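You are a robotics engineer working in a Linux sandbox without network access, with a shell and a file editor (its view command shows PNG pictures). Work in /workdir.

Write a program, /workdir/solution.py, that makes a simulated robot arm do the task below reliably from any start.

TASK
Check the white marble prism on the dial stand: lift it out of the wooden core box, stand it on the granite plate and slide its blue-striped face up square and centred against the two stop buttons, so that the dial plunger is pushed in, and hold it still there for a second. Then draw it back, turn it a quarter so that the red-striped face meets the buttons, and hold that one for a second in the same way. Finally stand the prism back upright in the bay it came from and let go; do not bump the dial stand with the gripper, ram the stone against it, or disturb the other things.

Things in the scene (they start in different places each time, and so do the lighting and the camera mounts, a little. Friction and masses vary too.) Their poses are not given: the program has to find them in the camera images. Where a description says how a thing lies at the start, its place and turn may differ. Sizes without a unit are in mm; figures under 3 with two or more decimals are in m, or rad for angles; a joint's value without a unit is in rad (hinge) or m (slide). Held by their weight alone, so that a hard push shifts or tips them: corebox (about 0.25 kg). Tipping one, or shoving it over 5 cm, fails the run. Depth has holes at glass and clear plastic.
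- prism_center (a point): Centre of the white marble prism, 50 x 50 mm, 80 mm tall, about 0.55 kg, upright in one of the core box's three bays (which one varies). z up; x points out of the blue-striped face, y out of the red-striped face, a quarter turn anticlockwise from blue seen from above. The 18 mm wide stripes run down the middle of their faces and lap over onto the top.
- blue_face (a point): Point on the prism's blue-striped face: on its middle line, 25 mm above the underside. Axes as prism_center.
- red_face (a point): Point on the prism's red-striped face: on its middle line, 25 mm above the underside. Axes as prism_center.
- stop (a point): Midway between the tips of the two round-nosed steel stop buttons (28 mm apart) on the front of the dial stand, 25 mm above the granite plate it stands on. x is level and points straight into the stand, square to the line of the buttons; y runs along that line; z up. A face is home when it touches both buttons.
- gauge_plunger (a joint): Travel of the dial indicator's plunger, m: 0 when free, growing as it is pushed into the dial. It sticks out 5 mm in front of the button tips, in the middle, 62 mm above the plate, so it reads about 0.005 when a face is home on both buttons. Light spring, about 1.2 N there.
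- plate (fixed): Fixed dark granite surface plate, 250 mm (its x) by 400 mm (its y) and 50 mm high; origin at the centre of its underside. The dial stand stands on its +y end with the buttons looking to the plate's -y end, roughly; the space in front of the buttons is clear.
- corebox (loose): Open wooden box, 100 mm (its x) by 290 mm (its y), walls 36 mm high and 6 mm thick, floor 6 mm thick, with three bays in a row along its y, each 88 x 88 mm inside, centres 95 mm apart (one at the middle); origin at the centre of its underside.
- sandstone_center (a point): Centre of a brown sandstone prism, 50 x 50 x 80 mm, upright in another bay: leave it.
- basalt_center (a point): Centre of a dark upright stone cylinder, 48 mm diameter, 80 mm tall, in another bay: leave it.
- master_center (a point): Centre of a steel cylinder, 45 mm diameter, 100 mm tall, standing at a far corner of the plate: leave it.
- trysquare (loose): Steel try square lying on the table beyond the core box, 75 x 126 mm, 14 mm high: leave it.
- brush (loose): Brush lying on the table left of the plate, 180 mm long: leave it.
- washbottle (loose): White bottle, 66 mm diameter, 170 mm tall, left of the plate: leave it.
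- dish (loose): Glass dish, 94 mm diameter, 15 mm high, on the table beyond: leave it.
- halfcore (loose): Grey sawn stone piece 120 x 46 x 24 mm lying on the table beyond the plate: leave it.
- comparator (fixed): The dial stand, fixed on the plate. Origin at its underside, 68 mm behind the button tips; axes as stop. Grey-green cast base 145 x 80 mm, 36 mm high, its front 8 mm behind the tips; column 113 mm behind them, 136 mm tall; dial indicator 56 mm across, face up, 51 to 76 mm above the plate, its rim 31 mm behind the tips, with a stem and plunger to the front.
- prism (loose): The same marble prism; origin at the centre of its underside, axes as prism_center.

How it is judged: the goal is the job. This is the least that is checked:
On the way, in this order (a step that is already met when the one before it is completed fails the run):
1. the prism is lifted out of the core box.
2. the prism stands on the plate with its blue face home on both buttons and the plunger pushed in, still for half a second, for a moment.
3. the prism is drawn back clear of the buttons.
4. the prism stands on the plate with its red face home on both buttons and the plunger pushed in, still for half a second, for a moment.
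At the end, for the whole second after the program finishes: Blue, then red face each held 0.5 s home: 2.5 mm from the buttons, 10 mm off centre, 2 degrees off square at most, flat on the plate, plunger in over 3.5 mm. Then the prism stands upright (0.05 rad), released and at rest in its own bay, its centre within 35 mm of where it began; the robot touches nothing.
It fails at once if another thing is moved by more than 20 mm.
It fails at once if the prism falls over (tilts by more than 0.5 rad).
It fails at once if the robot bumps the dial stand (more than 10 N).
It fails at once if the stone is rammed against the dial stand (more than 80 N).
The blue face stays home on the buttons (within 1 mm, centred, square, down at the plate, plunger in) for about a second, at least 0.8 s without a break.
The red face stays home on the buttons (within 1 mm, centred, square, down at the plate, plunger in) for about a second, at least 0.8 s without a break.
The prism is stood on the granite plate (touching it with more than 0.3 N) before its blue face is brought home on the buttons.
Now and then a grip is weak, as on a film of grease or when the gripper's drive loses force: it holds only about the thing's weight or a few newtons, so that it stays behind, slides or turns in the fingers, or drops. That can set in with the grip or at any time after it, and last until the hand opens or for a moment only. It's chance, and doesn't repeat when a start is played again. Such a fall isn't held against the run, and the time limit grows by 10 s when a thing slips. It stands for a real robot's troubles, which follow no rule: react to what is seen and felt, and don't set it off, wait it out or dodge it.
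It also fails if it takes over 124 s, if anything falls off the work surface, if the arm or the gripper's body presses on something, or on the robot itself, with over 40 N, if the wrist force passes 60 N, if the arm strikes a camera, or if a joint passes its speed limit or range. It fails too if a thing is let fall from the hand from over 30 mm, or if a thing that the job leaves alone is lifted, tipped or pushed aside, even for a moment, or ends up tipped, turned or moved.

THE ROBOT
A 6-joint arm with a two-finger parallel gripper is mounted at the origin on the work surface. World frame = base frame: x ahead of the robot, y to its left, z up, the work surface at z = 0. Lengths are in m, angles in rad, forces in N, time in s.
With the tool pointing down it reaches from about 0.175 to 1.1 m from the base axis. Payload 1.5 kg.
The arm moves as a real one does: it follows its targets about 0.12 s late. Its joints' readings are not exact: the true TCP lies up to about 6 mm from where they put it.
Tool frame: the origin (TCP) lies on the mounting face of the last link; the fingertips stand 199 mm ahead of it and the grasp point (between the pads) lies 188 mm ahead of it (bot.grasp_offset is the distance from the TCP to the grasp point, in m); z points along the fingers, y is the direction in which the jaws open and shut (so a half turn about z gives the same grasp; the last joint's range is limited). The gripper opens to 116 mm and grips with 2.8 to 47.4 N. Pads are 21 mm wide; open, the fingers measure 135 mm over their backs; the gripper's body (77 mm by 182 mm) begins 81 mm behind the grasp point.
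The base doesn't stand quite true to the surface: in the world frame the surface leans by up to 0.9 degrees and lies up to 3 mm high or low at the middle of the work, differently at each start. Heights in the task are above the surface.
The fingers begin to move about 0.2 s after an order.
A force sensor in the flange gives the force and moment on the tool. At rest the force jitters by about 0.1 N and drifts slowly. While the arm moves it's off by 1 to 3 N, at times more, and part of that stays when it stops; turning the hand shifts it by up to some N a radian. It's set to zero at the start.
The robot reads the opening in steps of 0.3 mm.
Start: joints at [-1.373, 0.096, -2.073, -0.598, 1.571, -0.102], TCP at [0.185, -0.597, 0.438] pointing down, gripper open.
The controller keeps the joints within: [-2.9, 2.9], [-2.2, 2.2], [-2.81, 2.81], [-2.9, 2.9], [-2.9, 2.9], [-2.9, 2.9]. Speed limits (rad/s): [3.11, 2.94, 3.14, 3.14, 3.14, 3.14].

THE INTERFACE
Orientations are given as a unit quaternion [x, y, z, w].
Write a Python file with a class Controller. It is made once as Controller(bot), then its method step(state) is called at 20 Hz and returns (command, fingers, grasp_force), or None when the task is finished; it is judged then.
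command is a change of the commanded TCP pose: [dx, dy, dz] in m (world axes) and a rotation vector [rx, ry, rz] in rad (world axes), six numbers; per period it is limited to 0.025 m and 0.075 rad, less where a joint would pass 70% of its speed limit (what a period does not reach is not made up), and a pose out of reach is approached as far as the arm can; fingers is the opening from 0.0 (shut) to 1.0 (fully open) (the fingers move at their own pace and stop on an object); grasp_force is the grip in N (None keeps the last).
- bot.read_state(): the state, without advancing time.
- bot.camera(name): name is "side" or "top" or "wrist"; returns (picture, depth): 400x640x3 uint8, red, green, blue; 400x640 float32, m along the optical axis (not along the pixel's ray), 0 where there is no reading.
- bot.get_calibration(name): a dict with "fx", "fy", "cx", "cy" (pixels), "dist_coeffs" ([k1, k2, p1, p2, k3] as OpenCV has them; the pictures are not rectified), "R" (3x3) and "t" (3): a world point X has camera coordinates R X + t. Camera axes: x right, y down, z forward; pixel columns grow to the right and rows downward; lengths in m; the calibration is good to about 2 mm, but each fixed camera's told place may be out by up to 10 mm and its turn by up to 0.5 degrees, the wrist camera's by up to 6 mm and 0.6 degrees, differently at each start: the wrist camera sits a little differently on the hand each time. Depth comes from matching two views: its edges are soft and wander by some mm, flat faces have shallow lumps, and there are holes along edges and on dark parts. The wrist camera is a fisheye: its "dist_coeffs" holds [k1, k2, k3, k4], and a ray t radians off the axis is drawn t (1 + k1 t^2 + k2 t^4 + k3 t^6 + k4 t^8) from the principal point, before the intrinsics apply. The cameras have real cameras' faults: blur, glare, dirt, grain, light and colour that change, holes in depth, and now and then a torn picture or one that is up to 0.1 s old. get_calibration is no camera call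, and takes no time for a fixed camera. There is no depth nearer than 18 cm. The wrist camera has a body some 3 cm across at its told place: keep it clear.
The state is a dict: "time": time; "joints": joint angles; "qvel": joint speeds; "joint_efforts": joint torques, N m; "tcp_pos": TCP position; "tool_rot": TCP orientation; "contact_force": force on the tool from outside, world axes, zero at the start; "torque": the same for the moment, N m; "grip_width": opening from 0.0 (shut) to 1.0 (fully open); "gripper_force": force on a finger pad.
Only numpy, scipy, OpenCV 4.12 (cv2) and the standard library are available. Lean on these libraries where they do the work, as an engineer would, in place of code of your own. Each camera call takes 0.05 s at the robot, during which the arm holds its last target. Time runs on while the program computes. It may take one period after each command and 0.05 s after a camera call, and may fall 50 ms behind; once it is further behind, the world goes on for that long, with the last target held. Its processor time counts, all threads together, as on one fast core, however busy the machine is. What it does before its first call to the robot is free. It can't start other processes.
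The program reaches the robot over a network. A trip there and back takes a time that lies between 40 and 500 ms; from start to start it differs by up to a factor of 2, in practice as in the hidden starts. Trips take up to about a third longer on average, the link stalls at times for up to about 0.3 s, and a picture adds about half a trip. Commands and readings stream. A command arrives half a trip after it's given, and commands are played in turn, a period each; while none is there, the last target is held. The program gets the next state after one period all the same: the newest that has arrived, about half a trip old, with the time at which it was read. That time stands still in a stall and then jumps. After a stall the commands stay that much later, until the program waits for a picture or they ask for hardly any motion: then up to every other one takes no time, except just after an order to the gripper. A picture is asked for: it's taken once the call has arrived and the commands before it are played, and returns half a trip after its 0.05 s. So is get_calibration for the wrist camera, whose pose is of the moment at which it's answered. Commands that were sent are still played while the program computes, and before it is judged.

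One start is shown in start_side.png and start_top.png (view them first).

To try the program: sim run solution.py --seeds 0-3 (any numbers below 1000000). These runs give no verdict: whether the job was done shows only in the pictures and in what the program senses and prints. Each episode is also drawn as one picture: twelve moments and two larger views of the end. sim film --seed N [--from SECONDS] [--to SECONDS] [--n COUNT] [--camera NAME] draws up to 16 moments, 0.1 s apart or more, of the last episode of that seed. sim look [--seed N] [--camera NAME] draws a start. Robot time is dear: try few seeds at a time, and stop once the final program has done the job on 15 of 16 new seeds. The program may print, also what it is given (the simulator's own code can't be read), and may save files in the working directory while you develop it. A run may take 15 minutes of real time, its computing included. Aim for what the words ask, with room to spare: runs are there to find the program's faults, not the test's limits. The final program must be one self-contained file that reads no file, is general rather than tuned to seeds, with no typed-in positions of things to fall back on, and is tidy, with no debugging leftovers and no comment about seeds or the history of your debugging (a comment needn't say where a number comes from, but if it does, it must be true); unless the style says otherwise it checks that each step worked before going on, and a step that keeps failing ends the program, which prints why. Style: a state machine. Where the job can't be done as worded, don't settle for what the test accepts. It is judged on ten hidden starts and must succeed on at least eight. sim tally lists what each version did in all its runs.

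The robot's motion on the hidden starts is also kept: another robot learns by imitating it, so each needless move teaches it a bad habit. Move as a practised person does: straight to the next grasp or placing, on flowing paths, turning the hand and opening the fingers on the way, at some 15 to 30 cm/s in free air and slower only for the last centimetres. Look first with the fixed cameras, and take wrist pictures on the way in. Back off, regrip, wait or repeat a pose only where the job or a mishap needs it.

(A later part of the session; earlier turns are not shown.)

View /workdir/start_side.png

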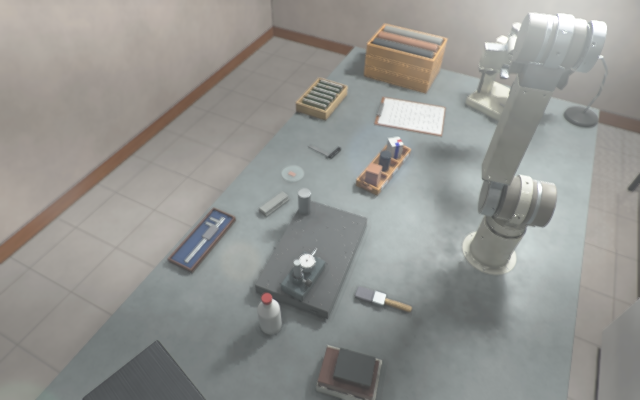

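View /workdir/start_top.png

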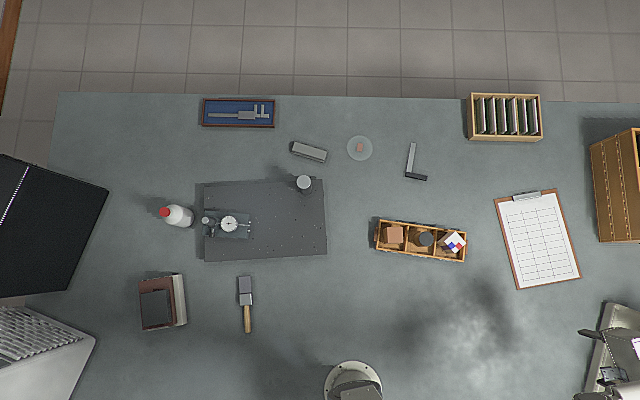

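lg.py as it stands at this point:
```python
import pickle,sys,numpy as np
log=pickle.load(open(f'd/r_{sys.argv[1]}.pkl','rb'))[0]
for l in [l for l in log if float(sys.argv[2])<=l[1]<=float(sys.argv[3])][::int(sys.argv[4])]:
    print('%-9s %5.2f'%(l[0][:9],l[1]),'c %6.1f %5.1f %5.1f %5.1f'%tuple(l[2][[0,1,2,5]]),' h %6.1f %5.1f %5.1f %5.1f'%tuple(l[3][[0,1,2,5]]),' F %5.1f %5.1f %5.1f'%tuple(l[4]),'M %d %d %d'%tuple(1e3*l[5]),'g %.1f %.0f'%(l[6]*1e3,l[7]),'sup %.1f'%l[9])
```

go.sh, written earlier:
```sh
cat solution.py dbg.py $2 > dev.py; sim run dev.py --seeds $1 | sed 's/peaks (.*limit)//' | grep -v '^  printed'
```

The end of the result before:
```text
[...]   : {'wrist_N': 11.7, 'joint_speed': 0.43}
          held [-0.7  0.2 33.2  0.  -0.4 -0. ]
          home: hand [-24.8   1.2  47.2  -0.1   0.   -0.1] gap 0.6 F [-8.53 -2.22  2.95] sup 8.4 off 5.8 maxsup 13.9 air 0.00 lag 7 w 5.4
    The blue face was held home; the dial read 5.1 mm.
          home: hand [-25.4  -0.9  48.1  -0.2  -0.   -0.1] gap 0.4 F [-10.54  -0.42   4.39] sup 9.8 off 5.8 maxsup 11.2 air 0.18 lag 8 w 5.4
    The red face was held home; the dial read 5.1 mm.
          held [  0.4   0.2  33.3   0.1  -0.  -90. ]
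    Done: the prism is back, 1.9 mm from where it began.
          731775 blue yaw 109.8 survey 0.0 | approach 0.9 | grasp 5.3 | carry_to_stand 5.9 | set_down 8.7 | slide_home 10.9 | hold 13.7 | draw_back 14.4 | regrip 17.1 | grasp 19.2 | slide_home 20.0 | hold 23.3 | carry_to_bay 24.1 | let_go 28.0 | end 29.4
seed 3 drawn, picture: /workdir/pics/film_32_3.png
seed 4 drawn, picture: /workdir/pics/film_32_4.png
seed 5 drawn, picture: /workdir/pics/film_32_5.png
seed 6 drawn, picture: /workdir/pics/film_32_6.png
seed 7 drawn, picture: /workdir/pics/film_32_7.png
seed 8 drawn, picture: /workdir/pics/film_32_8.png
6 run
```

```bash
cd /workdir; python3 lg.py 1038170 11.5 17.6 3; python3 lg.py 1114840 28.4 29.6 1; sh go.sh 9-14
```

```text
set_down  11.64 c  -44.1   0.0  45.1   0.0  h  -43.5  -1.5  46.0   0.0  F  -0.5   0.4  -2.8 M 239 -42 13 g 50.0 26 sup 3.6
slide_hom 11.79 c  -42.5   0.0  45.1   0.0  h  -43.5  -1.6  46.0   0.0  F  -0.9   1.1   2.0 M 535 -44 22 g 50.0 26 sup 8.4
slide_hom 11.93 c  -37.1   0.0  45.2   0.0  h  -43.4  -1.7  46.0   0.0  F  -0.8   1.9   5.5 M 783 -59 16 g 50.0 26 sup 12.0
slide_hom 12.10 c  -31.2   0.0  45.2   0.0  h  -43.4  -2.1  46.0   0.0  F  -0.6   2.4   7.8 M 954 -91 19 g 50.0 26 sup 14.3
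slide_hom 12.25 c  -28.0  -0.0  45.4   0.0  h  -43.4  -2.1  46.0   0.0  F  -0.7   2.4   9.1 M 986 -79 21 g 50.0 26 sup 15.5
slide_hom 12.40 c  -27.8  -0.0  45.5   0.0  h  -42.8  -2.1  46.0  -0.3  F  -2.1   0.8   7.9 M 506 249 52 g 50.0 26 sup 14.3
slide_hom 12.55 c  -27.5  -0.0  45.5   0.0  h  -37.8  -1.4  46.0  -0.3  F  -3.3  -0.3   8.2 M 158 537 42 g 50.0 26 sup 14.6
slide_hom 12.70 c  -27.2  -0.0  45.7   0.0  h  -32.8  -0.6  46.0  -0.3  F  -3.2  -0.7  10.2 M 165 564 43 g 50.0 26 sup 16.6
slide_hom 12.85 c  -26.8  -0.0  45.8   0.0  h  -31.1  -0.3  46.0  -0.3  F  -4.3  -0.9  11.3 M 149 788 46 g 50.0 26 sup 17.7
slide_hom 13.00 c  -26.5  -0.0  45.9   0.0  h  -30.8  -0.3  46.0  -0.3  F  -4.7  -0.9  11.6 M 163 840 44 g 50.0 26 sup 18.0
slide_hom 13.15 c  -26.2  -0.0  46.1   0.0  h  -30.5  -0.2  46.0  -0.3  F  -4.6  -0.8  11.7 M 157 825 50 g 50.0 26 sup 18.1
slide_hom 13.30 c  -25.9  -0.0  46.2   0.0  h  -30.2  -0.2  46.0  -0.3  F  -4.7  -0.9  11.8 M 149 837 42 g 50.0 26 sup 18.2
slide_hom 13.45 c  -25.6  -0.0  46.3   0.0  h  -30.0  -0.1  46.0  -0.3  F  -4.9  -0.8  12.0 M 151 858 40 g 50.0 26 sup 18.4
slide_hom 13.60 c  -25.3  -0.0  46.5   0.0  h  -29.6  -0.1  46.0  -0.3  F  -4.9  -0.5  11.6 M 255 849 44 g 50.0 26 sup 18.0
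slide_hom 13.75 c  -25.0  -0.0  46.6   0.0  h  -29.3  -0.1  46.1  -0.3  F  -4.6  -0.7   9.2 M 161 789 47 g 50.0 26 sup 15.6
slide_hom 13.89 c  -24.7  -0.0  46.7   0.0  h  -29.0  -0.0  46.0  -0.3  F  -4.7  -0.8   9.2 M 124 789 35 g 50.0 26 sup 15.6
slide_hom 14.04 c  -24.4  -0.0  46.8   0.0  h  -28.7   0.0  46.0  -0.3  F  -4.7  -0.7   9.1 M 121 803 40 g 50.0 26 sup 15.5
slide_hom 14.20 c  -24.1  -0.0  46.9   0.0  h  -28.4   0.1  46.0  -0.3  F  -4.8  -0.9   9.2 M 120 814 44 g 50.0 26 sup 15.6
slide_hom 14.35 c  -23.8  -0.0  47.0   0.0  h  -28.1   0.1  46.0  -0.3  F  -5.0  -0.8   9.4 M 125 830 42 g 50.0 26 sup 15.8
slide_hom 14.50 c  -23.5  -0.0  47.1   0.0  h  -27.8   0.2  46.1  -0.3  F  -5.1  -0.7   9.4 M 144 840 42 g 50.0 26 sup 15.8
slide_hom 14.64 c  -23.2  -0.0  47.2   0.0  h  -27.5   0.2  46.0  -0.3  F  -4.8  -0.6   8.1 M 124 806 37 g 50.0 26 sup 14.5
slide_hom 14.80 c  -22.9  -0.0  47.3   0.0  h  -27.2   0.2  46.0  -0.3  F  -4.9  -0.7   8.0 M 101 808 42 g 50.0 26 sup 14.5
slide_hom 14.94 c  -22.6  -0.0  47.4   0.0  h  -26.9   0.3  46.0  -0.3  F  -5.1  -0.9   8.0 M 93 817 35 g 50.0 26 sup 14.4
slide_hom 15.09 c  -22.3  -0.0  47.5   0.0  h  -26.7   0.3  46.0  -0.3  F  -5.1  -0.8   8.0 M 94 817 37 g 50.0 26 sup 14.4
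slide_hom 15.22 c  -22.0  -0.0  47.6   0.0  h  -26.5   0.3  46.0  -0.4  F  -5.8  -1.0   7.7 M 64 1002 45 g 50.0 26 sup 14.1
slide_hom 15.39 c  -21.7  -0.0  47.7   0.0  h  -26.4   0.3  46.0  -0.4  F  -6.8  -1.2   7.6 M 8 1158 43 g 50.0 26 sup 13.9
slide_hom 15.55 c  -21.7  -0.0  47.8   0.1  h  -26.4   0.3  46.0  -0.4  F  -7.5  -1.3   7.5 M -14 1323 46 g 50.0 26 sup 13.9
slide_hom 15.69 c  -21.7  -0.0  47.9   0.2  h  -26.4   0.3  46.0  -0.4  F  -8.4  -1.1   7.4 M -31 1514 54 g 50.0 26 sup 13.8
slide_hom 15.85 c  -21.7  -0.0  47.9   0.3  h  -26.3   0.3  46.0  -0.4  F  -8.7  -1.2   7.3 M -65 1587 47 g 50.0 26 sup 13.7
slide_hom 16.00 c  -21.7  -0.0  48.0   0.4  h  -26.3   0.4  46.0  -0.4  F  -8.6  -1.4   7.3 M -94 1560 40 g 50.0 26 sup 13.7
slide_hom 16.15 c  -21.7  -0.0  48.0   0.4  h  -26.3   0.3  46.0  -0.3  F  -8.4  -1.9   6.6 M -254 1494 -3 g 50.0 26 sup 13.0
slide_hom 16.30 c  -21.7  -0.0  48.0   0.4  h  -26.3   0.3  46.0  -0.2  F  -7.9  -2.6   5.3 M -439 1378 -42 g 50.0 26 sup 11.7
hold      16.78 c  -21.7  -0.0  48.0   0.4  h  -26.3   0.3  46.0  -0.2  F  -7.6  -2.9   5.1 M -514 1322 -62 g 50.0 26 sup 11.5
hold      16.93 c  -21.7  -0.0  48.0   0.4  h  -26.3   0.3  46.0  -0.2  F  -7.6  -3.1   4.9 M -509 1322 -67 g 50.0 26 sup 11.3
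hold      17.07 c  -21.7  -0.0  48.0   0.4  h  -26.3   0.3  46.0  -0.2  F  -7.6  -2.9   5.1 M -508 1314 -64 g 50.0 26 sup 11.5
draw_back 17.23 c  -23.5  -0.0  48.4   0.4  h  -26.3   0.3  46.0  -0.2  F  -7.5  -2.8   5.0 M -509 1316 -63 g 50.0 26 sup 11.4
draw_back 17.38 c  -37.5  -0.0  51.1   0.3  h  -26.3   0.3  46.0  -0.2  F  -7.6  -2.9   4.8 M -517 1318 -65 g 50.0 26 sup 11.2
draw_back 17.52 c  -49.9   0.0  52.9  -4.6  h  -26.3   0.3  46.0  -0.1  F  -7.6  -3.1   4.7 M -535 1298 -93 g 50.0 26 sup 11.1
hold      28.43 c  -22.7   0.0  44.8 180.0  h  -23.9  -0.0  45.6 180.0  F -11.2   3.7   9.7 M 761 2268 50 g 50.0 26 sup 15.4
hold      28.48 c  -22.7   0.0  44.8 180.0  h  -23.9  -0.0  45.6 180.0  F -11.2   3.7   9.7 M 759 2270 49 g 50.0 26 sup 15.4
hold      28.52 c  -22.7   0.0  44.8 180.0  h  -23.9  -0.1  45.6 180.0  F -11.2   3.7   9.7 M 761 2275 53 g 50.0 26 sup 15.4
hold      28.57 c  -22.7   0.0  44.8 180.0  h  -23.9  -0.0  45.6 180.0  F -11.2   3.7   9.7 M 763 2276 56 g 50.0 26 sup 15.4
carry_to_ 28.62 c  -22.8   0.0  44.8 180.0  h  -23.9  -0.0  45.6 180.0  F -11.3   3.7   9.7 M 763 2273 57 g 50.0 26 sup 15.4
carry_to_ 28.68 c  -23.4   0.0  45.0 180.0  h  -23.9  -0.0  45.6 180.0  F -11.3   3.7   9.7 M 762 2267 52 g 50.0 26 sup 15.4
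carry_to_ 28.73 c  -24.8   0.0  45.3 180.0  h  -23.9  -0.0  45.6 180.0  F -11.2   3.7   9.7 M 763 2268 50 g 50.0 26 sup 15.4
carry_to_ 28.77 c  -27.4   0.0  46.1 180.0  h  -23.9  -0.0  45.6 180.0  F -11.2   3.7   9.8 M 766 2266 49 g 50.0 26 sup 15.5
carry_to_ 28.82 c  -31.5   0.0  47.9 180.0  h  -23.9  -0.0  45.6 180.0  F -11.2   3.7   9.7 M 764 2268 50 g 50.0 26 sup 15.4
carry_to_ 28.88 c  -37.2   0.1  51.1 180.0  h  -23.9  -0.0  45.6 180.0  F -11.1   3.7   9.7 M 762 2266 47 g 50.0 26 sup 15.5
carry_to_ 28.93 c  -44.2   0.2  56.1 180.0  h  -23.9  -0.0  45.6 180.0  F -11.1   3.7   9.8 M 760 2266 46 g 50.0 26 sup 15.5
carry_to_ 28.98 c  -52.2   0.3  62.8 180.0  h  -23.9  -0.0  45.6 180.0  F -11.2   3.6   9.8 M 762 2266 46 g 50.0 26 sup 15.5
carry_to_ 29.02 c  -60.9   0.4  71.1 180.0  h  -23.9  -0.0  45.6 180.0  F -11.2   3.7   9.7 M 760 2266 46 g 50.0 26 sup 15.4
carry_to_ 29.07 c  -69.9   0.5  80.2 -180.0  h  -23.9  -0.0  45.6 -180.0  F  -8.9   1.6   5.8 M 305 1808 11 g 50.0 26 sup 11.5
carry_to_ 29.12 c  -79.2   0.3  89.4 -179.9  h  -24.7   0.2  46.1 -179.8  F  -4.4   0.4   0.3 M 56 968 1 g 50.0 26 sup 6.0
carry_to_ 29.18 c  -88.9  -0.3  97.8 -179.8  h  -27.9   0.2  47.8 -179.6  F  -0.4  -0.8  -5.3 M -208 136 -9 g 50.0 26 sup 0.5
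carry_to_ 29.23 c  -99.2  -1.8 104.6 -179.4  h  -33.6   0.5  50.9 -179.6  F   1.8  -0.2  -7.0 M -23 -224 21 g 50.0 26 sup -1.1
carry_to_ 29.27 c -110.0  -4.2 109.5 -178.8  h  -41.1   1.1  55.4 -179.6  F   1.6  -0.3  -7.2 M -33 -175 23 g 50.0 26 sup -1.3
carry_to_ 29.32 c -121.5  -7.7 112.6 -178.0  h  -49.5   1.6  61.6 -179.7  F   1.6  -0.3  -7.2 M -12 -122 26 g 50.0 26 sup -1.4
carry_to_ 29.38 c -133.6 -11.9 114.2 -177.0  h  -58.2   1.8  69.6 -179.7  F   1.0  -0.0  -7.4 M 12 -77 25 g 50.0 26 sup -1.6
carry_to_ 29.43 c -145.9 -16.6 114.7 -175.9  h  -67.1   1.6  78.7 -179.6  F   0.6   0.2  -7.3 M 26 -62 27 g 50.0 26 sup -1.4
carry_to_ 29.48 c -158.4 -21.6 114.9 -174.8  h  -76.2   0.9  88.3 -179.5  F   0.5   0.3  -6.7 M 30 -56 20 g 50.0 26 sup -0.9
carry_to_ 29.52 c -171.0 -26.6 115.0 -173.6  h  -85.6  -0.5  97.4 -179.3  F   0.7   0.2  -6.3 M 44 -59 20 g 50.0 26 sup -0.5
carry_to_ 29.57 c -183.5 -31.6 115.1 -172.5  h  -95.5  -2.6 105.2 -178.8  F   0.9  -0.1  -5.6 M 58 -65 17 g 50.0 26 sup 0.2
seed 9: ran (34.7 s, 0.3 s of it while the program computed)
  : {'wrist_N': 10.9, 'joint_speed': 0.43}
          held [-1.8  0.2 30.9 -0.   0.1  0. ]
          home: hand [-24.8  -1.7  47.7  -0.2   0.1  -0.2] gap 1.6 F [-8.4  -0.57  4.71] sup 10.7 off 5.8 maxsup 14.8 air 0.00 lag 9 w 6.0
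    The blue face was held home; the dial read 5.3 mm.
          home: hand [-26.5   0.2  47.    0.   -0.1  -0.1] gap 1.5 F [-5.86 -0.84  0.87] sup 6.8 off 1.9 maxsup 9.5 air 0.00 lag 10 w 6.0
    The red face was held home; the dial read 5.0 mm.
          held [ -0.1   0.   31.5   0.1  -0.  -90. ]
    Done: the prism is back, 0.9 mm from where it began.
          1248733 blue yaw -98.8 survey 0.0 | approach 1.3 | grasp 4.9 | carry_to_stand 5.6 | set_down 9.4 | slide_home 12.5 | hold 15.2 | draw_back 15.8 | regrip 19.4 | grasp 21.6 | slide_home 22.5 | hold 25.1 | carry_to_bay 25.8 | let_go 31.2 | end 32.7
seed 10: ran (31.38 s, 0.34 s of it while the program computed)
  : {'wrist_N': 13.15, 'joint_speed': 0.43}
          held [-1.3  0.  32.6 -0.  -0.3  0. ]
          home: hand [-24.9   0.5  47.7  -0.1   0.1  -0.1] gap 1.2 F [-11.98   0.63   5.74] sup 11.0 off 4.3 maxsup 15.7 air 0.00 lag 9 w 5.4
    The blue face was held home; the dial read 5.2 mm.
          home: hand [-26.1  -0.9  48.2  -0.1  -0.   -0.1] gap 1.0 F [-10.46   0.41   7.54] sup 12.8 off 4.5 maxsup 12.8 air 0.12 lag 9 w 5.4
    The red face was held home; the dial read 5.1 mm.
          held [  0.2   0.   32.7  -0.    0.  -90. ]
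    Done: the prism is back, 1.2 mm from where it began.
          812222 blue yaw 79.8 survey 0.0 | approach 1.2 | grasp 5.2 | carry_to_stand 5.9 | set_down 8.6 | slide_home 11.0 | hold 13.8 | draw_back 14.4 | regrip 17.2 | grasp 19.4 | slide_home 20.2 | hold 23.2 | carry_to_bay 23.9 | let_go 28.0 | end 29.4
seed 11: ran (3.85 s, 0.76 s of it while the program computed)
  : {'wrist_N': 0.03, 'joint_speed': 0.0}
    0.0 s, blue face: the core box is not seen; recovering.
    0.0 s, blue face: the core box is not seen; recovering.
    0.0 s, blue face: the core box is not seen; recovering.
    0.0 s, blue face: the core box is not seen; recovering.
    Giving up, the blue face keeps failing: the core box is not seen.
          1244120 blue yaw None end 0.0
seed 12: ran (32.98 s, 0.33 s of it while the program computed)
  : {'wrist_N': 15.3, 'joint_speed': 0.43}
          held [-0.1 -0.3 31.6  0.  -0.3 -0. ]
          home: hand [-24.5   0.7  46.9   0.1  -0.   -0.3] gap -0.4 F [-10.58   3.89   4.86] sup 11.1 off -1.3 maxsup 19.6 air 0.00 lag 8 w 6.1
    The blue face was held home; the dial read 5.2 mm.
          home: hand [-26.8  -0.9  46.4  -0.2  -0.1  -0.1] gap 1.8 F [-10.67   0.02   7.54] sup 13.7 off 5.2 maxsup 14.0 air 0.00 lag 8 w 6.1
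    The red face was held home; the dial read 5.1 mm.
          held [  2.2  -0.1  32.1  -0.1   0.  -90. ]
    Done: the prism is back, 0.9 mm from where it began.
          1020689 blue yaw 62.0 survey 0.0 | approach 1.1 | grasp 4.8 | carry_to_stand 5.4 | set_down 8.5 | slide_home 11.4 | hold 14.5 | draw_back 15.3 | regrip 18.8 | grasp 20.9 | slide_home 21.7 | hold 23.9 | carry_to_bay 24.6 | let_go 29.7 | end 31.1
seed 13: ran (31.87 s, 0.28 s of it while the program computed)
  : {'wrist_N': 20.22, 'joint_speed': 0.43}
          held [-0.7  0.1 32.9  0.  -0.2 -0. ]
          home: hand [-25.4  -0.4  45.3  -0.   -0.   -0. ] gap 1.1 F [-15.69   3.57  12.2 ] sup 18.3 off -1.5 maxsup 18.3 air 0.00 lag 8 w 6.0
    The blue face was held home; the dial read 5.2 mm.
          home: hand [-26.2  -1.1  45.7  -0.1  -0.1  -0. ] gap 1.2 F [-9.22  0.04  9.9 ] sup 15.9 off 3.0 maxsup 16.5 air 0.20 lag 8 w 6.0
    The red face was held home; the dial read 5.1 mm.
          held [  0.2   0.   32.8   0.1  -0.  -90. ]
    Done: the prism is back, 1.9 mm from where it began.
          1216760 blue yaw 80.9 survey 0.0 | approach 1.0 | grasp 4.9 | carry_to_stand 5.5 | set_down 8.9 | slide_home 11.8 | hold 13.8 | draw_back 14.6 | regrip 18.1 | grasp 20.2 | slide_home 21.0 | hold 23.3 | carry_to_bay 24.0 | let_go 28.7 | end 30.1
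seed 14: ran (3.71 s, 0.65 s of it while the program computed)
  : {'wrist_N': 0.03, 'joint_speed': 0.0}
    0.0 s, blue face: the core box is not seen; recovering.
    0.0 s, blue face: the core box is not seen; recovering.
    0.0 s, blue face: the core box is not seen; recovering.
    0.0 s, blue face: the core box is not seen; recovering.
    Giving up, the blue face keeps failing: the core box is not seen.
          909026 blue yaw None end 0.0
seed 9 drawn, picture: /workdir/pics/film_38_9.png
seed 10 drawn, picture: /workdir/pics/film_38_10.png
seed 12 drawn, picture: /workdir/pics/film_38_12.png
seed 13 drawn, picture: /workdir/pics/film_38_13.png
6 run
```

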